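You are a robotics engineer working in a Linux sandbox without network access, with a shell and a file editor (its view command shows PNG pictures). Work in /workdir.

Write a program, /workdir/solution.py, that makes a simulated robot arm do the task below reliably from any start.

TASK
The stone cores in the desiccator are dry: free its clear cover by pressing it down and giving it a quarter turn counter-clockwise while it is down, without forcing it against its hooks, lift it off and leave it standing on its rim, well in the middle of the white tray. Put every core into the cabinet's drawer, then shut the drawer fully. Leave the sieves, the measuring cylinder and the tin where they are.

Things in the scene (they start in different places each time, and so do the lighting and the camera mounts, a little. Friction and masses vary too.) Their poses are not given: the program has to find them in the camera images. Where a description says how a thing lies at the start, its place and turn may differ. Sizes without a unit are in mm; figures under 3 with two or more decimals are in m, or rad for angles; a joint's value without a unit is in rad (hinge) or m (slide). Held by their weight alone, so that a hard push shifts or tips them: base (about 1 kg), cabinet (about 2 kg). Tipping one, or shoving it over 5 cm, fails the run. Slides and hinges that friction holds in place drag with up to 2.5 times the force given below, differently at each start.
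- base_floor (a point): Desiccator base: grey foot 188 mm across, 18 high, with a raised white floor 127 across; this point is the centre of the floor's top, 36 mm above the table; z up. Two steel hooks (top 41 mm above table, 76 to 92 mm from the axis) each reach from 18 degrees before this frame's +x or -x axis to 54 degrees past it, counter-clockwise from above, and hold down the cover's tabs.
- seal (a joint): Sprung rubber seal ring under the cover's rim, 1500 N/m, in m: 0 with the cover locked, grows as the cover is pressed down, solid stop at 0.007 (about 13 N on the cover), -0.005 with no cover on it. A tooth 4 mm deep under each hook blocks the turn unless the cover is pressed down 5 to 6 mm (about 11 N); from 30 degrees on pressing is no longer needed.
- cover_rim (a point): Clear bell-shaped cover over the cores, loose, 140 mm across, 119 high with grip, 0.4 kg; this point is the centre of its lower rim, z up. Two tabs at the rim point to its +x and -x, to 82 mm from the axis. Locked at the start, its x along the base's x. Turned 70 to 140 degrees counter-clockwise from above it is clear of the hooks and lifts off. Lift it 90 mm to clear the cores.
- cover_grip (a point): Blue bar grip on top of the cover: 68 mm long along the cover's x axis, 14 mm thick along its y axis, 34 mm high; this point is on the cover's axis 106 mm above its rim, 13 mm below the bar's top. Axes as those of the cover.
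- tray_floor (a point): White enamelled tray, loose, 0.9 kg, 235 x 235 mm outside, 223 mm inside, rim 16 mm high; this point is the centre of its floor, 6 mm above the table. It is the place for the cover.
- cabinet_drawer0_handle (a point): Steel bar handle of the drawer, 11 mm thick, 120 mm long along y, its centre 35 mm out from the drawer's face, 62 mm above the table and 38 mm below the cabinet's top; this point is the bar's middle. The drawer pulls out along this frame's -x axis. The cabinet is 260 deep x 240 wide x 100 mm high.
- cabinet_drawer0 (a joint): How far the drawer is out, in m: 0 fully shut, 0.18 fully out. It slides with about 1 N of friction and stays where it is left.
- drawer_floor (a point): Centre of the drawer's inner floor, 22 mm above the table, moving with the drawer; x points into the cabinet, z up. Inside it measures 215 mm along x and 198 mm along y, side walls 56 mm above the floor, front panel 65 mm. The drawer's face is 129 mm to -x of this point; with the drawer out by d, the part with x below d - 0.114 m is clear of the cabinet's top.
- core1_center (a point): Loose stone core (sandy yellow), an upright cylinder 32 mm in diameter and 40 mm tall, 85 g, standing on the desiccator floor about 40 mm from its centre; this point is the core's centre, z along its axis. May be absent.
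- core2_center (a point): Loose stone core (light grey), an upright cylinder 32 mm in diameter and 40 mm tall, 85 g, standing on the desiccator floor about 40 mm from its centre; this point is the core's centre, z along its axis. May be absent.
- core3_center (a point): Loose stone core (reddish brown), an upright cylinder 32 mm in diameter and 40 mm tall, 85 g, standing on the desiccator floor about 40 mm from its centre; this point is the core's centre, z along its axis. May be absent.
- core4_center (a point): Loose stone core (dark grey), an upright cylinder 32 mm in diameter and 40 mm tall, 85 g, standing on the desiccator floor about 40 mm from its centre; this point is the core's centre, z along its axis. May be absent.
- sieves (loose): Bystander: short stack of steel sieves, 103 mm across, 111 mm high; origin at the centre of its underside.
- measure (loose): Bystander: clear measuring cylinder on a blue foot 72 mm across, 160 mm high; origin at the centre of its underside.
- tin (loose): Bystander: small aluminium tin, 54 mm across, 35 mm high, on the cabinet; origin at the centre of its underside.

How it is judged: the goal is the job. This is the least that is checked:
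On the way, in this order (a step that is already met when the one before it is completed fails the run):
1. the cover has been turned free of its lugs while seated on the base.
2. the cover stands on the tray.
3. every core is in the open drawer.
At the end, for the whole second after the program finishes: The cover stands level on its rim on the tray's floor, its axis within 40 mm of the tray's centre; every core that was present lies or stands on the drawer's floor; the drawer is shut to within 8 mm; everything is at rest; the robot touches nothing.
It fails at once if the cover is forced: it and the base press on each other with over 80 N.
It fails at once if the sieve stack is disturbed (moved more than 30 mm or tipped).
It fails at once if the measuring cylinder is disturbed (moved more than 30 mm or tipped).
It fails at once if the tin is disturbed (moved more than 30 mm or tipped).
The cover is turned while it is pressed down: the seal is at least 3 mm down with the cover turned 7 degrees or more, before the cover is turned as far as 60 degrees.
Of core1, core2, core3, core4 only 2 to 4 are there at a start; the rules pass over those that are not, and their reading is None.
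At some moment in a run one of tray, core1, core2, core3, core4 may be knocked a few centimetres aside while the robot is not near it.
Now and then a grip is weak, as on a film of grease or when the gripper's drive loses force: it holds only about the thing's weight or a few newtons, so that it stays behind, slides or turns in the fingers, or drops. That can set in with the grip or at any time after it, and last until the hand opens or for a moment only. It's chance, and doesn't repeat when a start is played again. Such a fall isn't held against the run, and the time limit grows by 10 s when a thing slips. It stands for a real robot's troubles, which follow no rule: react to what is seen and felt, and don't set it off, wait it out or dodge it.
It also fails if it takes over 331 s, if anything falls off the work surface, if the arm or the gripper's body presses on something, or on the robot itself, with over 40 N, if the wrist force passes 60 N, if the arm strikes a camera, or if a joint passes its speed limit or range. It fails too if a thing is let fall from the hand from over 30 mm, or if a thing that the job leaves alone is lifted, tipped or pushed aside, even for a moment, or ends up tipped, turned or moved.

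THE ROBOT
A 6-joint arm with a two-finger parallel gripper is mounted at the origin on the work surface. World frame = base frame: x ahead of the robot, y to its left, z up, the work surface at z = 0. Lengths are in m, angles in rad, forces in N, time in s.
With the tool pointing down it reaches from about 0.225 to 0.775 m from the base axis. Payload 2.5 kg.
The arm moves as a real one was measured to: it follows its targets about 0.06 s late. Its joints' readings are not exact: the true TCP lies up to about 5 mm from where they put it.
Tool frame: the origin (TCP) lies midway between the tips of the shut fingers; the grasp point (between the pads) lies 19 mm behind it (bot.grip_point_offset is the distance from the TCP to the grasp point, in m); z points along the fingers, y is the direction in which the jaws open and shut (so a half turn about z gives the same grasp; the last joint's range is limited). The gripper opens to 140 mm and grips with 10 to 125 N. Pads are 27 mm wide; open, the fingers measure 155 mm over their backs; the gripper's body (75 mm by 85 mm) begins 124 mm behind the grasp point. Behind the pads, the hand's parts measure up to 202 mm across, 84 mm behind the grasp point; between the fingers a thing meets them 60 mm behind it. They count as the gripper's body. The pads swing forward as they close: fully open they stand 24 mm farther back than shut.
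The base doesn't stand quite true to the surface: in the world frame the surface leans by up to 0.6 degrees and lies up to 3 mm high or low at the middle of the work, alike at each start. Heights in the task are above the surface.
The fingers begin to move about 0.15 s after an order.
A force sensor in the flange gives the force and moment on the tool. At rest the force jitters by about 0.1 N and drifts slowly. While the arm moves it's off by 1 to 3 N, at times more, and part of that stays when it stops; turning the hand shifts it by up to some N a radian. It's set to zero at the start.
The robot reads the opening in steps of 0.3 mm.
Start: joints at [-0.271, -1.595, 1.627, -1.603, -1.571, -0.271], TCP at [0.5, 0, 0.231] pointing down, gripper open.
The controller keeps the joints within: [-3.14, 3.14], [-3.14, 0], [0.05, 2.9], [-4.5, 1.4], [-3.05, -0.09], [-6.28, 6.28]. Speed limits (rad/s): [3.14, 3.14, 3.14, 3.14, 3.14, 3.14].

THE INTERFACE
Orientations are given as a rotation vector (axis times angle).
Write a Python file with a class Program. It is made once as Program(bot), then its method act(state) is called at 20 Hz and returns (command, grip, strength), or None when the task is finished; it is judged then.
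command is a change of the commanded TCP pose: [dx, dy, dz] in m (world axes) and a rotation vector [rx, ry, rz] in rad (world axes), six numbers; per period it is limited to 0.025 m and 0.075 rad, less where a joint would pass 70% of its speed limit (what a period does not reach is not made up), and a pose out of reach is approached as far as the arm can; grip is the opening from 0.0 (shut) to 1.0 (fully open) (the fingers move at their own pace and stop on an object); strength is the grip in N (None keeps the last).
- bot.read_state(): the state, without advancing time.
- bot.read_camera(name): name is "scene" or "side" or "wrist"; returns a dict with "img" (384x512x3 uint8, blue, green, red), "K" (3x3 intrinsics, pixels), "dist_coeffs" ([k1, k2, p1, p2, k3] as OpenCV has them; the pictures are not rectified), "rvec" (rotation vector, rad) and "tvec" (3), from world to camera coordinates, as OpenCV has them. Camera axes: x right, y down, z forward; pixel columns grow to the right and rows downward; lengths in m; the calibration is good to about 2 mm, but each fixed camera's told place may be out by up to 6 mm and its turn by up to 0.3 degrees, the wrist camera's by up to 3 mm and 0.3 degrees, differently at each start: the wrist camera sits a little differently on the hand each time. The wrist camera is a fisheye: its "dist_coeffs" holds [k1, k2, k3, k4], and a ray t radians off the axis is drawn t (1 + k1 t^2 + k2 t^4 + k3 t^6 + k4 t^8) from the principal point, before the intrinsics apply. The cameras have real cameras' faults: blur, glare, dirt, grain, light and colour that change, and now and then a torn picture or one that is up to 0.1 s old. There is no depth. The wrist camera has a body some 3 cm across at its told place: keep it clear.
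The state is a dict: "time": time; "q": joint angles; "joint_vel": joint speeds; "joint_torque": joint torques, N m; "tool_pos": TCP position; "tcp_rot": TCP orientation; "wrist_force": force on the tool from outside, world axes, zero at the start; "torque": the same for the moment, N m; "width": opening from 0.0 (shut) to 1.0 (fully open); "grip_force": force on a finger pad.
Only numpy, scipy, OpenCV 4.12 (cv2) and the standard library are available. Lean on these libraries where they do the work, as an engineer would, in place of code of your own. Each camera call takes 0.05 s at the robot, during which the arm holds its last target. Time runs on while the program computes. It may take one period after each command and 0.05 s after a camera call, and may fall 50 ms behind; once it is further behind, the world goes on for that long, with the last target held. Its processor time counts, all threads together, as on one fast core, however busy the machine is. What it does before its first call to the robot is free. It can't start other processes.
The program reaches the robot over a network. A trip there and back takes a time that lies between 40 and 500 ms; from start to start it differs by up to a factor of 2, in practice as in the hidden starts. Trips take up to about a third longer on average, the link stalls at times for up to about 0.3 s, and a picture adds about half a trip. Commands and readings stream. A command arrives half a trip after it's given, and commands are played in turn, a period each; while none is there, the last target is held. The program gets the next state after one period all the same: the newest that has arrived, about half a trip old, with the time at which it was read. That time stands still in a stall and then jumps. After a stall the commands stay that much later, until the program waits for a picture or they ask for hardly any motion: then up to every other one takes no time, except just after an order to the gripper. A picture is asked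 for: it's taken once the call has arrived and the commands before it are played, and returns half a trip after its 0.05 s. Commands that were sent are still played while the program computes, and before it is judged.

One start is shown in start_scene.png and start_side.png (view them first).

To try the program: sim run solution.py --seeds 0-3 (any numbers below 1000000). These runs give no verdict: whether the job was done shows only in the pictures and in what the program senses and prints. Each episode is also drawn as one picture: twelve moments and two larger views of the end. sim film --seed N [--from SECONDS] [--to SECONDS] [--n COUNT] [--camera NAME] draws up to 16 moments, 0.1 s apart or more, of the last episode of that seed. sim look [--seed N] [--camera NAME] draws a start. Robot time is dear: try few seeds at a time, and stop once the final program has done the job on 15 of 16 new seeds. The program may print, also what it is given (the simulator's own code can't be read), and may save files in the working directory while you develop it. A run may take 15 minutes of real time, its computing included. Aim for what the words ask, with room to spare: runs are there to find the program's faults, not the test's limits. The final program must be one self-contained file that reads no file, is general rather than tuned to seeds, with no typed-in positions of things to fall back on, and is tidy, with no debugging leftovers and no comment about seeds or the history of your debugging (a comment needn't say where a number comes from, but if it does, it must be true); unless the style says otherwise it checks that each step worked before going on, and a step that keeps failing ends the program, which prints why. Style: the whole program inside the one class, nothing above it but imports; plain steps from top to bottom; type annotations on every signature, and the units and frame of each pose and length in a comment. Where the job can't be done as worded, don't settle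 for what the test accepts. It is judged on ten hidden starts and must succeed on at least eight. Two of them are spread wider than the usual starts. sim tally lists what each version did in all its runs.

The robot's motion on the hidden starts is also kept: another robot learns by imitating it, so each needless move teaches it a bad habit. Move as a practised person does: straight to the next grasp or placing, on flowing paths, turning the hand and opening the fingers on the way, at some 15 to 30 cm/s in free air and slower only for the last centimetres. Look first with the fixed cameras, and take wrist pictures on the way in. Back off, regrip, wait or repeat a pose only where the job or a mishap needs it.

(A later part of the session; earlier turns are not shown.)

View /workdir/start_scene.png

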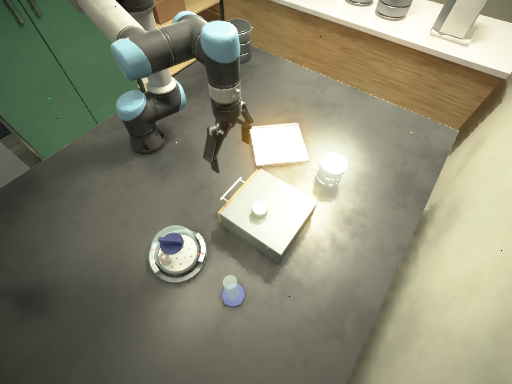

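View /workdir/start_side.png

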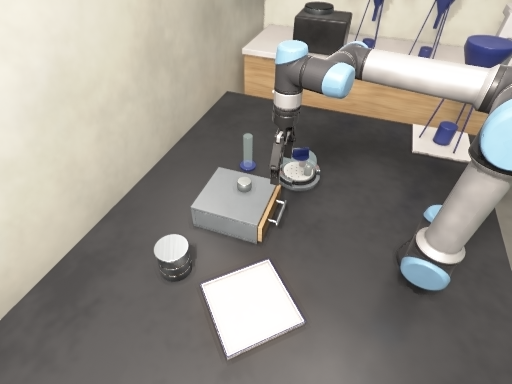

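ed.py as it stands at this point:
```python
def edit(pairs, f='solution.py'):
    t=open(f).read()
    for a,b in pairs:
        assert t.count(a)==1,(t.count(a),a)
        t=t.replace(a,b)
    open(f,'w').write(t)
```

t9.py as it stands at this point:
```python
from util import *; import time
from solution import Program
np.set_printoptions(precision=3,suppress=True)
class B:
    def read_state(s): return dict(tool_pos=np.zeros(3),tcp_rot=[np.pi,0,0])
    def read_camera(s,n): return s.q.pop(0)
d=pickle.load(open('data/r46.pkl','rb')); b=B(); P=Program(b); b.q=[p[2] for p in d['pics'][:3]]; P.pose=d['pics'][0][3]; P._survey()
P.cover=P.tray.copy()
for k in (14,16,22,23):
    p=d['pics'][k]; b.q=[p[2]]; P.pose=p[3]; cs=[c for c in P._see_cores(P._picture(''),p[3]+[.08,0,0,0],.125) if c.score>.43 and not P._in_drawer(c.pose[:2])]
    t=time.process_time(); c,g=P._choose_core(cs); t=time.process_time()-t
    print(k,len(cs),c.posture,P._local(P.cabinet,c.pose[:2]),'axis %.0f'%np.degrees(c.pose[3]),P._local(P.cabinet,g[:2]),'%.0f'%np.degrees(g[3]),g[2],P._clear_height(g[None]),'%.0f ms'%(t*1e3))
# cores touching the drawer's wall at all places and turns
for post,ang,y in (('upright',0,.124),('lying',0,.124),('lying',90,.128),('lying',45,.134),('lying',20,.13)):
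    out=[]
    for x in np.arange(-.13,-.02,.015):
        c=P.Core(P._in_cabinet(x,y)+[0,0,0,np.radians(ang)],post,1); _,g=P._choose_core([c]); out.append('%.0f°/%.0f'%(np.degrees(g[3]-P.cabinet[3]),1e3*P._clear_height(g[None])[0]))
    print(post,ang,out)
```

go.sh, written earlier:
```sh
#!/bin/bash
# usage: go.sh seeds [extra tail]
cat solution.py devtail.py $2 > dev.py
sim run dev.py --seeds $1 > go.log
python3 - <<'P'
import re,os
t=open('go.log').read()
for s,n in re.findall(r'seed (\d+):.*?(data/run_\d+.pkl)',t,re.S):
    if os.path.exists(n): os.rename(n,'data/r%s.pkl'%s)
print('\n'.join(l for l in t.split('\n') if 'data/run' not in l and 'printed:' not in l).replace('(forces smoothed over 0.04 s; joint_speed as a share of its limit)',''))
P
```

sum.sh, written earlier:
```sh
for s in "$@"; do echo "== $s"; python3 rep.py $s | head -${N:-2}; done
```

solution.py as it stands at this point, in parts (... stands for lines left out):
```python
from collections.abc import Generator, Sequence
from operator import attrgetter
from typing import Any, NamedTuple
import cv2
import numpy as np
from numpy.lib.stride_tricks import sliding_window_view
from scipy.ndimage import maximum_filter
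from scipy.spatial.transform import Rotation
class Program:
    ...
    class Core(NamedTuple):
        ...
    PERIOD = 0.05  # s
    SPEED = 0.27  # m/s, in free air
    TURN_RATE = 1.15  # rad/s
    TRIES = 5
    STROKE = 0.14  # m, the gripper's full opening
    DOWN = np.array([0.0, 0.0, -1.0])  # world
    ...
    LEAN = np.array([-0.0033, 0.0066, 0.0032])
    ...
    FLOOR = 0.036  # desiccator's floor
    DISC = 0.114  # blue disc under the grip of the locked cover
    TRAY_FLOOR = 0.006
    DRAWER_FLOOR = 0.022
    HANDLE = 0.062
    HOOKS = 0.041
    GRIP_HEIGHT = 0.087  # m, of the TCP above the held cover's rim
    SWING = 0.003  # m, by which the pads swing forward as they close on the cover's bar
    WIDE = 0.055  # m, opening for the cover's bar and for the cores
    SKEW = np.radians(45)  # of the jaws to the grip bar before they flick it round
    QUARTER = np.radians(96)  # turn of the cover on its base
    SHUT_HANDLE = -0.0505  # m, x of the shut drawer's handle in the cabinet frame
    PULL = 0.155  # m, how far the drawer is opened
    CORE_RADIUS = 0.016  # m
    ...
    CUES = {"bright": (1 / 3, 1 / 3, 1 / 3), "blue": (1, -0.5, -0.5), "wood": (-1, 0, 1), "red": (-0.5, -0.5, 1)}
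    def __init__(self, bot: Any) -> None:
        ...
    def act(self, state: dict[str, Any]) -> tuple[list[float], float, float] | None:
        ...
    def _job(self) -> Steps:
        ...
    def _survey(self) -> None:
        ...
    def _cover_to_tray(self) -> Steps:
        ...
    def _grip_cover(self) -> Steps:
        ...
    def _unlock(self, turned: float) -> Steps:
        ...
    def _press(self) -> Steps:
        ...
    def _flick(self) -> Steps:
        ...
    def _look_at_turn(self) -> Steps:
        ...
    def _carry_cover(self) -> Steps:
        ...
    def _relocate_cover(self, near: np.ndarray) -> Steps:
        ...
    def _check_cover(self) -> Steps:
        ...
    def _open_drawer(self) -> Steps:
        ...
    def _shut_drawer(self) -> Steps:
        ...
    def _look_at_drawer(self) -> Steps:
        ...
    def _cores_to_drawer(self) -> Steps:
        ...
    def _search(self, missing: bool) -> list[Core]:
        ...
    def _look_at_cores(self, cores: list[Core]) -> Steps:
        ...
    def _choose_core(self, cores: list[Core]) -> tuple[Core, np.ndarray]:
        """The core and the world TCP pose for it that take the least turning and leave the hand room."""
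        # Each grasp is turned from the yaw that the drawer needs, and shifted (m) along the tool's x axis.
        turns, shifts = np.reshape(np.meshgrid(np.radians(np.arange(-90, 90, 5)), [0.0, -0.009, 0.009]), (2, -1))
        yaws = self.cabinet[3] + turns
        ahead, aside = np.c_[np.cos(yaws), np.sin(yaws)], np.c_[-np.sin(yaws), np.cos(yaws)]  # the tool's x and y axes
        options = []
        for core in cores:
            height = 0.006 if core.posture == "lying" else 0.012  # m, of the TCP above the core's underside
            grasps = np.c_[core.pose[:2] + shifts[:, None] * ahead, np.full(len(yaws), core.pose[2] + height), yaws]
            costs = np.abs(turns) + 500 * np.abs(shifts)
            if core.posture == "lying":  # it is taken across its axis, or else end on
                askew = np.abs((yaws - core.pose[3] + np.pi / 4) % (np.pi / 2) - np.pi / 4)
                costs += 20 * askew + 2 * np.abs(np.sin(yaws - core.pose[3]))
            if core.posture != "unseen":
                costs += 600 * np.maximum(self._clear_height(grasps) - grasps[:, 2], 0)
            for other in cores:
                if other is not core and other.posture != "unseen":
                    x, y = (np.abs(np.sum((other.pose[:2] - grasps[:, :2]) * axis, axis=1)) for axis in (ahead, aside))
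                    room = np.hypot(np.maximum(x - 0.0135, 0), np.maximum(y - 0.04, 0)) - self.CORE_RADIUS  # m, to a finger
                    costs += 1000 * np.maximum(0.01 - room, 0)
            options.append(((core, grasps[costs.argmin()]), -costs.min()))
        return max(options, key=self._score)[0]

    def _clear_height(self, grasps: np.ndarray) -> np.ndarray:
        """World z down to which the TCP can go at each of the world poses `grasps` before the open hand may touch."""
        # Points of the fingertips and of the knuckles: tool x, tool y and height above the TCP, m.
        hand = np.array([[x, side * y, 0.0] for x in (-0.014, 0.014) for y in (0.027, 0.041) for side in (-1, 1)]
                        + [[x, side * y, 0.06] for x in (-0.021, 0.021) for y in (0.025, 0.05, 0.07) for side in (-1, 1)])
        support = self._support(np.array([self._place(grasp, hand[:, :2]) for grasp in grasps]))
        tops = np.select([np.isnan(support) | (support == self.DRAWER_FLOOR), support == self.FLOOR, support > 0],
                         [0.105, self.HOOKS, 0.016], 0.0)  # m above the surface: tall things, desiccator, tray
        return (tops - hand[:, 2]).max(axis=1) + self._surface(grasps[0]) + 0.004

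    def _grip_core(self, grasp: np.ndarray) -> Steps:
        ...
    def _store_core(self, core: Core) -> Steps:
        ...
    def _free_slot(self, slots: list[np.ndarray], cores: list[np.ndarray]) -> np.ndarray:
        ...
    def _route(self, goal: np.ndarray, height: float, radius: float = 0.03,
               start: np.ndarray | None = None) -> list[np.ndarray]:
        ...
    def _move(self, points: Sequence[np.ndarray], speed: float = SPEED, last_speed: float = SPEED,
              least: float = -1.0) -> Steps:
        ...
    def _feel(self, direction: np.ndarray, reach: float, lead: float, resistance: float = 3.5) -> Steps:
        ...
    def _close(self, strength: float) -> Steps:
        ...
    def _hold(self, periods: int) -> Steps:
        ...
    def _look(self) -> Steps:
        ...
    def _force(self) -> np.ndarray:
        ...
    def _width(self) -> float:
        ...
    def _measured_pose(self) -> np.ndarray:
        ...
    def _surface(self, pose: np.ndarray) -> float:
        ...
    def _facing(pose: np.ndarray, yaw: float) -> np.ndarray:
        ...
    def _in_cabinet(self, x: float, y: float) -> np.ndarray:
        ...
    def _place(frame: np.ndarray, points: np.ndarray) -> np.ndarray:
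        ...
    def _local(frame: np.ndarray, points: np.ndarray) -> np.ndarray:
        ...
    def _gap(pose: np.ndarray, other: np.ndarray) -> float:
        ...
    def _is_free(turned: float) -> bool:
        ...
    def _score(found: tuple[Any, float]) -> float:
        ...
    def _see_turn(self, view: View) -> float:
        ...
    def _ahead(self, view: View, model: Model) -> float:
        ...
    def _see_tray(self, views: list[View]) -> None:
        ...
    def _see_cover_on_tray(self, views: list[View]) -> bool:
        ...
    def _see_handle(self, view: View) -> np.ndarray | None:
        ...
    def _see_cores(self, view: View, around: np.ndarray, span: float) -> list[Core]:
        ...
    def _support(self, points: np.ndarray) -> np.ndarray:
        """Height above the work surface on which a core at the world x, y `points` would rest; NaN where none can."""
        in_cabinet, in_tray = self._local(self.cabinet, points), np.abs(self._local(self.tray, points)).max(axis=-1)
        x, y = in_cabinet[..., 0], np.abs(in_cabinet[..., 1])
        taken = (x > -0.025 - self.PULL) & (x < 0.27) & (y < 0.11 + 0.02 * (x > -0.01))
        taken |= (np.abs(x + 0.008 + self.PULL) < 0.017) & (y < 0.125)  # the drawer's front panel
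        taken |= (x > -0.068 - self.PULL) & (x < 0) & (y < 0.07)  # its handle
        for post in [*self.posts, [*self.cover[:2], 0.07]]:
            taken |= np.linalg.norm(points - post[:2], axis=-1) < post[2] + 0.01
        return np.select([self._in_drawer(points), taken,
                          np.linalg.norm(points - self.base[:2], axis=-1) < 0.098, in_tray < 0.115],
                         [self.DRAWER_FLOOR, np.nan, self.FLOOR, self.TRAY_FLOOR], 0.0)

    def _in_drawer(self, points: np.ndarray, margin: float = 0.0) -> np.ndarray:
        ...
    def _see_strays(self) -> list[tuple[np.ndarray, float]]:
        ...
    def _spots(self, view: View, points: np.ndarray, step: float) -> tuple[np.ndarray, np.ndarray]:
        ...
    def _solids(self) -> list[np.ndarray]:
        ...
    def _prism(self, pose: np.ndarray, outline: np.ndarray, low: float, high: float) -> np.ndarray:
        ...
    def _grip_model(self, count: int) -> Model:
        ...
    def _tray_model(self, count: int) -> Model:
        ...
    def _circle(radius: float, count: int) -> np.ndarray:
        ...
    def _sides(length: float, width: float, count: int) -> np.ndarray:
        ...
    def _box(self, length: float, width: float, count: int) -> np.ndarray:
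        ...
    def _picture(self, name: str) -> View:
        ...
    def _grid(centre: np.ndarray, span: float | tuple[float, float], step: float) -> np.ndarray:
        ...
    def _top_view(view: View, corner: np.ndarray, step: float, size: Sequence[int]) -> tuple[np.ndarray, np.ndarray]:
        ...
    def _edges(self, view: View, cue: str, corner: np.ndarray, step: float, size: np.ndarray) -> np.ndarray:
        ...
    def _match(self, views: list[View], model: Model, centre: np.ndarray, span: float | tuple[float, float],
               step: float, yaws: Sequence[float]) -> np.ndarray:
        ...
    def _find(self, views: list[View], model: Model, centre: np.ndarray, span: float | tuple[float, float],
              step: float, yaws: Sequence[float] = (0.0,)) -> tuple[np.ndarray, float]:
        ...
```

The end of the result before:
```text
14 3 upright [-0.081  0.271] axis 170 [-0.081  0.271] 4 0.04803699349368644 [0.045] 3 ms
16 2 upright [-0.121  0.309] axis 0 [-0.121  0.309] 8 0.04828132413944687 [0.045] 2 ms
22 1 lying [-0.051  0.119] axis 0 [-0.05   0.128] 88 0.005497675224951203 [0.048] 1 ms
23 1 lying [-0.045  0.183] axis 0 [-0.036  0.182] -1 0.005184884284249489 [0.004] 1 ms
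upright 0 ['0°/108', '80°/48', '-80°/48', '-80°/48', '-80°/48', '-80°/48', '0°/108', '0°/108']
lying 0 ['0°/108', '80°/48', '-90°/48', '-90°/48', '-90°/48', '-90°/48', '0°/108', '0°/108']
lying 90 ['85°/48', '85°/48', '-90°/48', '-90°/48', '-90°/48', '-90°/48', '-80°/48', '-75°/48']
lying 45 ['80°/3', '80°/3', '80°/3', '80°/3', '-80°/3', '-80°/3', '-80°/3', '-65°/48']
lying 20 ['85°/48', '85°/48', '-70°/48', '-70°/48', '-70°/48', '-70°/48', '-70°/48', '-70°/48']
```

```bash
cd /workdir && python3 - <<'P'
from ed import edit
edit([
('''        turns, shifts = np.reshape(np.meshgrid(np.radians(np.arange(-90, 90, 5)), [0.0, -0.009, 0.009]), (2, -1))
''','''        turns, shifts = np.reshape(np.meshgrid(np.radians(np.arange(-90, 90, 5)), [0, -0.008, 0.008, -0.015, 0.015]), (2, -1))
'''.replace("np.radians(np.arange(-90, 90, 5))","np.arange(-18, 18) * np.pi / 36").replace("[0, -0.008, 0.008, -0.015, 0.015]","np.arange(-2, 3) * 0.0075")),
('''2 * np.abs(np.sin(yaws - core.pose[3]))
''','''2 * np.abs(np.sin(yaws - core.pose[3]))
            else:
                costs[np.abs(shifts) > 0.01] = np.inf  # it would spring from the pads' edges
'''),
('''        hand = np.array([[x, side * y, 0.0] for x in (-0.014, 0.014) for y in (0.027, 0.041) for side in (-1, 1)]
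                        + [[x, side * y, 0.06] for x in (-0.021, 0.021) for y in (0.025, 0.05, 0.07) for side in (-1, 1)])
''','''        quarter = np.array([[0.014, 0.027, 0], [0.014, 0.041, 0], [0.021, 0.025, 0.075], [0.021, 0.05, 0.07], [0.021, 0.07, 0.09]])
        hand = np.vstack([quarter * [x, y, 1] for x in (-1, 1) for y in (-1, 1)])
'''.replace("[0.014, 0.041, 0], ","[0.014, 0.041, 0],\n                            ")),
("(y < 0.11 + 0.02 * (x > -0.01))","(y < 0.11 + 0.014 * (x > -0.005))  # the cabinet and its drawer"),
("& (y < 0.125)  # the","& (y < 0.122)  # the"),
])
P
python3 t9.py; awk 'length>125{print FNR": "$0}' solution.py; (echo "CT=2200;KT=12;CK=0"; cat drop.py) > d1.py; ./go.sh 46,47 d1.py; N=1 bash sum.sh 46 47; sim tally | tail -2
```

```text
14 3 upright [-0.081  0.271] axis 170 [-0.081  0.271] 4 0.04803699349368644 [0.045] 5 ms
16 2 upright [-0.121  0.309] axis 0 [-0.121  0.309] 8 0.04828132413944687 [0.045] 3 ms
22 1 lying [-0.051  0.119] axis 0 [-0.051  0.126] -86 0.005497675224951203 [0.038] 2 ms
23 1 lying [-0.045  0.183] axis 0 [-0.038  0.182] -1 0.005184884284249489 [0.004] 2 ms
upright 0 ['80°/38', '80°/38', '-80°/38', '-90°/18', '-90°/18', '-80°/38', '-80°/38', '0°/108']
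lying 0 ['-90°/33', '85°/3', '85°/3', '85°/3', '-85°/3', '85°/18', '-80°/38', '-90°/38']
lying 90 ['-90°/3', '85°/3', '-90°/3', '85°/3', '-85°/3', '-85°/3', '-85°/3', '-85°/4']
lying 45 ['75°/3', '75°/3', '75°/3', '75°/3', '-85°/3', '-85°/3', '-85°/3', '-75°/4']
lying 20 ['-90°/3', '-90°/3', '-90°/3', '85°/3', '-80°/3', '-80°/3', '-80°/3', '-80°/4']
seed 46: stopped at 40.13 s: the force at the wrist passed 60 N (40.13 s, 0.53 s of it while the program computed)
  peaks : {'wrist_N': 68.71, 'joint_speed': 0.52}
    A core slipped from the fingers: looking for it.
seed 47: ran (59.6 s, 0.54 s of it while the program computed)
  peaks : {'wrist_N': 12.22, 'joint_speed': 0.63}
    A core slipped from the fingers: looking for it.
    Done: the cover stands on the tray and 4 cores are shut in the drawer.
seed 46 drawn, picture: /workdir/pics/film_91_46.png
seed 47 drawn, picture: /workdir/pics/film_91_47.png
2 run

== 46
EV 0.8 out 1.5 | 2.6 turn 3 | 5.0 turn 40 | 6.7 turn 91 | 10.2 ah -1.5 ds -2.5 | 11.5 ontray True 2.8 | 18.4 cores u85,u73,u71,u34 | 22.0 cores  | 22.0 ah -1.5 | 25.9 cores u77,u67,u33 | 30.6 cores u80,l44 | 34.0 cores u77 | 34.0 ah -0.5
== 47
EV 0.8 out 2.0 | 2.8 turn -5 | 5.2 turn 49 | 6.7 turn 97 | 10.8 ah -2.0 ds -2.0 | 12.8 ontray True 2.0 | 19.8 cores u85,u81,u74,u71 | 23.9 cores l40 | 23.9 ah 0.0 | 28.1 cores u87,u81,u76,u35 | 32.4 cores u81 | 37.1 cores u80,l40,l36 | 37.1 ah -0.5 | 41.3 cores u87,u79,u32 | 44.9 cores u80,u73,l39,l39 | 44.9 ah 0.0 | 48.7 cores u86 | 52.5 cores u81,u74,u74,u32 | 52.5 ah 0.0 | 57.6 out 0.0 | 58.2 ontray True 10.0
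version 23, dev.py: 2 runs, on seeds 46-47; peak wrist force 69 N, highest fall 80 mm, largest shift of a thing to be left alone 0 mm
The program as it stands hasn't run.
```

```bash
cd /workdir && python3 rep.py 46 t 36.5 41 | cut -c1-150 | tail -n 75
```

View /workdir/pics/z.png

View /workdir/pics/film_91_46.png

```text
EV 0.8 out 1.5 | 2.6 turn 3 | 5.0 turn 40 | 6.7 turn 91 | 10.2 ah -1.5 ds -2.5 | 11.5 ontray True 2.8 | 18.4 cores u85,u73,u71,u34 | 22.0 cores  | 22.
touch [(498.5, 250.5, 0.8), (610.0, -334.0, 2.4)]
scores survey:0.53 survey:0.72 survey:0.52 survey:0.64 survey:0.52 survey:0.82 see_handle:0.68 see_handle:0.59 see_handle:0.83 grip_cover:0.64 grip_co
 0.00  28 cover_to_tray/grip_cover/move                              [498.  253.5 179.2]   51 Fz -1.1..3.0 lat 1.0 w 55.1
 2.24   2 cover_to_tray/grip_cover/look/hold                         [498.  253.5 179.2]   51 Fz 1.0..1.1 lat 1.1 w 55.1
 2.33  16 cover_to_tray/grip_cover/unlock/move                       [498.5 250.5 115.2]   54 Fz -0.8..2.4 lat 0.6 w 55.1
 3.42  14 cover_to_tray/grip_cover/unlock/press                      [498.5 250.5 106.8]   54 Fz -0.3..8.6 lat 2.8 w 55.1
 4.13   9 cover_to_tray/grip_cover/unlock/flick                      [498.5 250.5 108.8]   76 Fz 9.0..12.5 lat 16.0 w 37.8
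 4.58   2 cover_to_tray/grip_cover/unlock/look_at_turn/look/hold     [498.5 250.5 108.8]   76 Fz 10.1..11.0 lat 3.2 w 14.0
 4.68   1 cover_to_tray/grip_cover/unlock                            [498.5 250.5 113.5]   76 Fz 11.4..11.4 lat 0.7 w 12.1
 5.03  25 cover_to_tray/grip_cover/unlock/move                       [496.8 249.6 113.5]  132 Fz 3.2..10.5 lat 4.0 w 12.1
 6.28   2 cover_to_tray/grip_cover/unlock/look_at_turn/look/hold     [496.8 249.6 113.5]  132 Fz 3.6..4.2 lat 4.0 w 12.1
 6.37  62 cover_to_tray/carry_cover/move                             [ 614. -330.  153.]   94 Fz -6.7..3.9 lat 4.1 w 12.1
 9.77   2 cover_to_tray/carry_cover/look/hold                        [ 614. -330.  153.]   94 Fz -3.9..-3.6 lat 1.2 w 12.1
 9.88  16 cover_to_tray/carry_cover/move                             [ 610.  -334.    94.3]   94 Fz -4.9..-2.1 lat 1.0 w 12.1
10.97   2 cover_to_tray/carry_cover/feel                             [ 610.  -334.    95.4]   94 Fz -3.7..1.1 lat 0.6 w 12.1
11.07   1 cover_to_tray/carry_cover/hold                             [ 610.  -334.    95.4]   94 Fz 5.1..5.1 lat 1.3 w 12.1
11.12   2 cover_to_tray/carry_cover/look/hold                        [ 610.  -334.    95.4]   94 Fz 5.2..5.2 lat 1.8 w 12.1
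11.21  47 open_drawer/move                                           [589.8 -19.6  51.2]   94 Fz -1.7..4.6 lat 1.6 w 35.9
13.87   4 open_drawer/close/hold                                     [589.8 -19.6  51.2]   94 Fz -0.0..1.2 lat 0.1 w 35.9
14.07   5 open_drawer/close                                          [589.8 -19.6  51.2]   94 Fz 1.2..8.4 lat 18.4 w 17.8
14.32  27 open_drawer/move                                           [436.6 -28.9  50.5]   94 Fz -2.2..1.1 lat 5.0 w 9.9
15.66   5 open_drawer/hold                                           [436.6 -28.9  50.5]   94 Fz 0.5..2.2 lat 3.7 w 9.9
15.92  40 cores_to_drawer/look_at_cores/move                         [406.5 242.1 150. ]    4 Fz -2.8..2.9 lat 3.5 w 55.1
17.91   2 cores_to_drawer/look_at_cores/look/hold                    [406.5 242.1 150. ]    4 Fz 0.5..0.8 lat 0.7 w 55.1
18.02  26 cores_to_drawer/grip_core/move                             [543.8 248.9  48.8]   -2 Fz -1.0..2.5 lat 1.1 w 55.1
19.76   4 cores_to_drawer/grip_core/close/hold                       [543.8 248.9  48.8]   -2 Fz -0.7..0.1 lat 0.1 w 55.1
19.96   5 cores_to_drawer/grip_core/close                            [543.8 248.9  48.8]   -2 Fz 0.3..0.5 lat 0.1 w 36.7
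20.19  28 cores_to_drawer/store_core/move                            [532.1  57.  135. ]    4 Fz -2.6..1.5 lat 1.5 w 31.2
21.61   2 cores_to_drawer/store_core/look/hold                       [532.1  57.  135. ]    4 Fz -0.3..-0.2 lat 1.2 w 31.2
21.69  27 cores_to_drawer/store_core                                 [602.  -53.9  37.3]    4 Fz -2.6..2.7 lat 1.3 w 31.2
23.35   3 cores_to_drawer/store_core/hold                            [602.  -53.9  37.3]    4 Fz -0.7..-0.4 lat 0.1 w 31.2
23.50  39 cores_to_drawer/look_at_cores/move                         [416.9 237.7 130. ]    8 Fz -2.9..2.6 lat 0.9 w 55.1
25.45   2 cores_to_drawer/look_at_cores/look/hold                    [416.9 237.7 130. ]    8 Fz 0.7..0.7 lat 1.1 w 55.1
25.55  20 cores_to_drawer/grip_core/move                             [467.  245.7  48.9]    8 Fz -0.8..2.8 lat 0.8 w 55.1
26.93   4 cores_to_drawer/grip_core/close/hold                       [467.  245.7  48.9]    8 Fz -0.0..1.1 lat 0.2 w 55.1
27.13   5 cores_to_drawer/grip_core/close                            [467.  245.7  48.9]    8 Fz 1.0..1.1 lat 0.1 w 36.7
27.38  29 cores_to_drawer/store_core/move                            [532.5  55.7 135. ]    3 Fz -2.0..2.1 lat 1.0 w 0.0
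28.82  26 cores_to_drawer/look_at_cores/move                         [452.1 280.2 130. ]    4 Fz -1.5..2.0 lat 1.0 w 55.1
30.13   2 cores_to_drawer/look_at_cores/look/hold                    [452.1 280.2 130. ]    4 Fz -0.3..1.0 lat 0.8 w 55.1
30.23  20 cores_to_drawer/grip_core/move                             [502.  283.2  49.1]    4 Fz -1.5..2.7 lat 0.9 w 55.1
31.64   4 cores_to_drawer/grip_core/close/hold                       [502.  283.2  49.1]    4 Fz 0.1..0.5 lat 0.1 w 55.1
31.84   5 cores_to_drawer/grip_core/close                            [502.  283.2  49.1]    4 Fz 0.8..1.3 lat 0.1 w 36.7
32.09  31 cores_to_drawer/store_core/move                            [532.1  57.  135. ]    4 Fz -2.1..2.4 lat 1.1 w 31.2
33.64   2 cores_to_drawer/store_core/look/hold                       [532.1  57.  135. ]    4 Fz -0.6..-0.4 lat 1.2 w 31.2
33.74   2 cores_to_drawer/store_core                                 [532.3  55.7 134.7]    4 Fz -0.8..-0.3 lat 0.7 w 31.2
```

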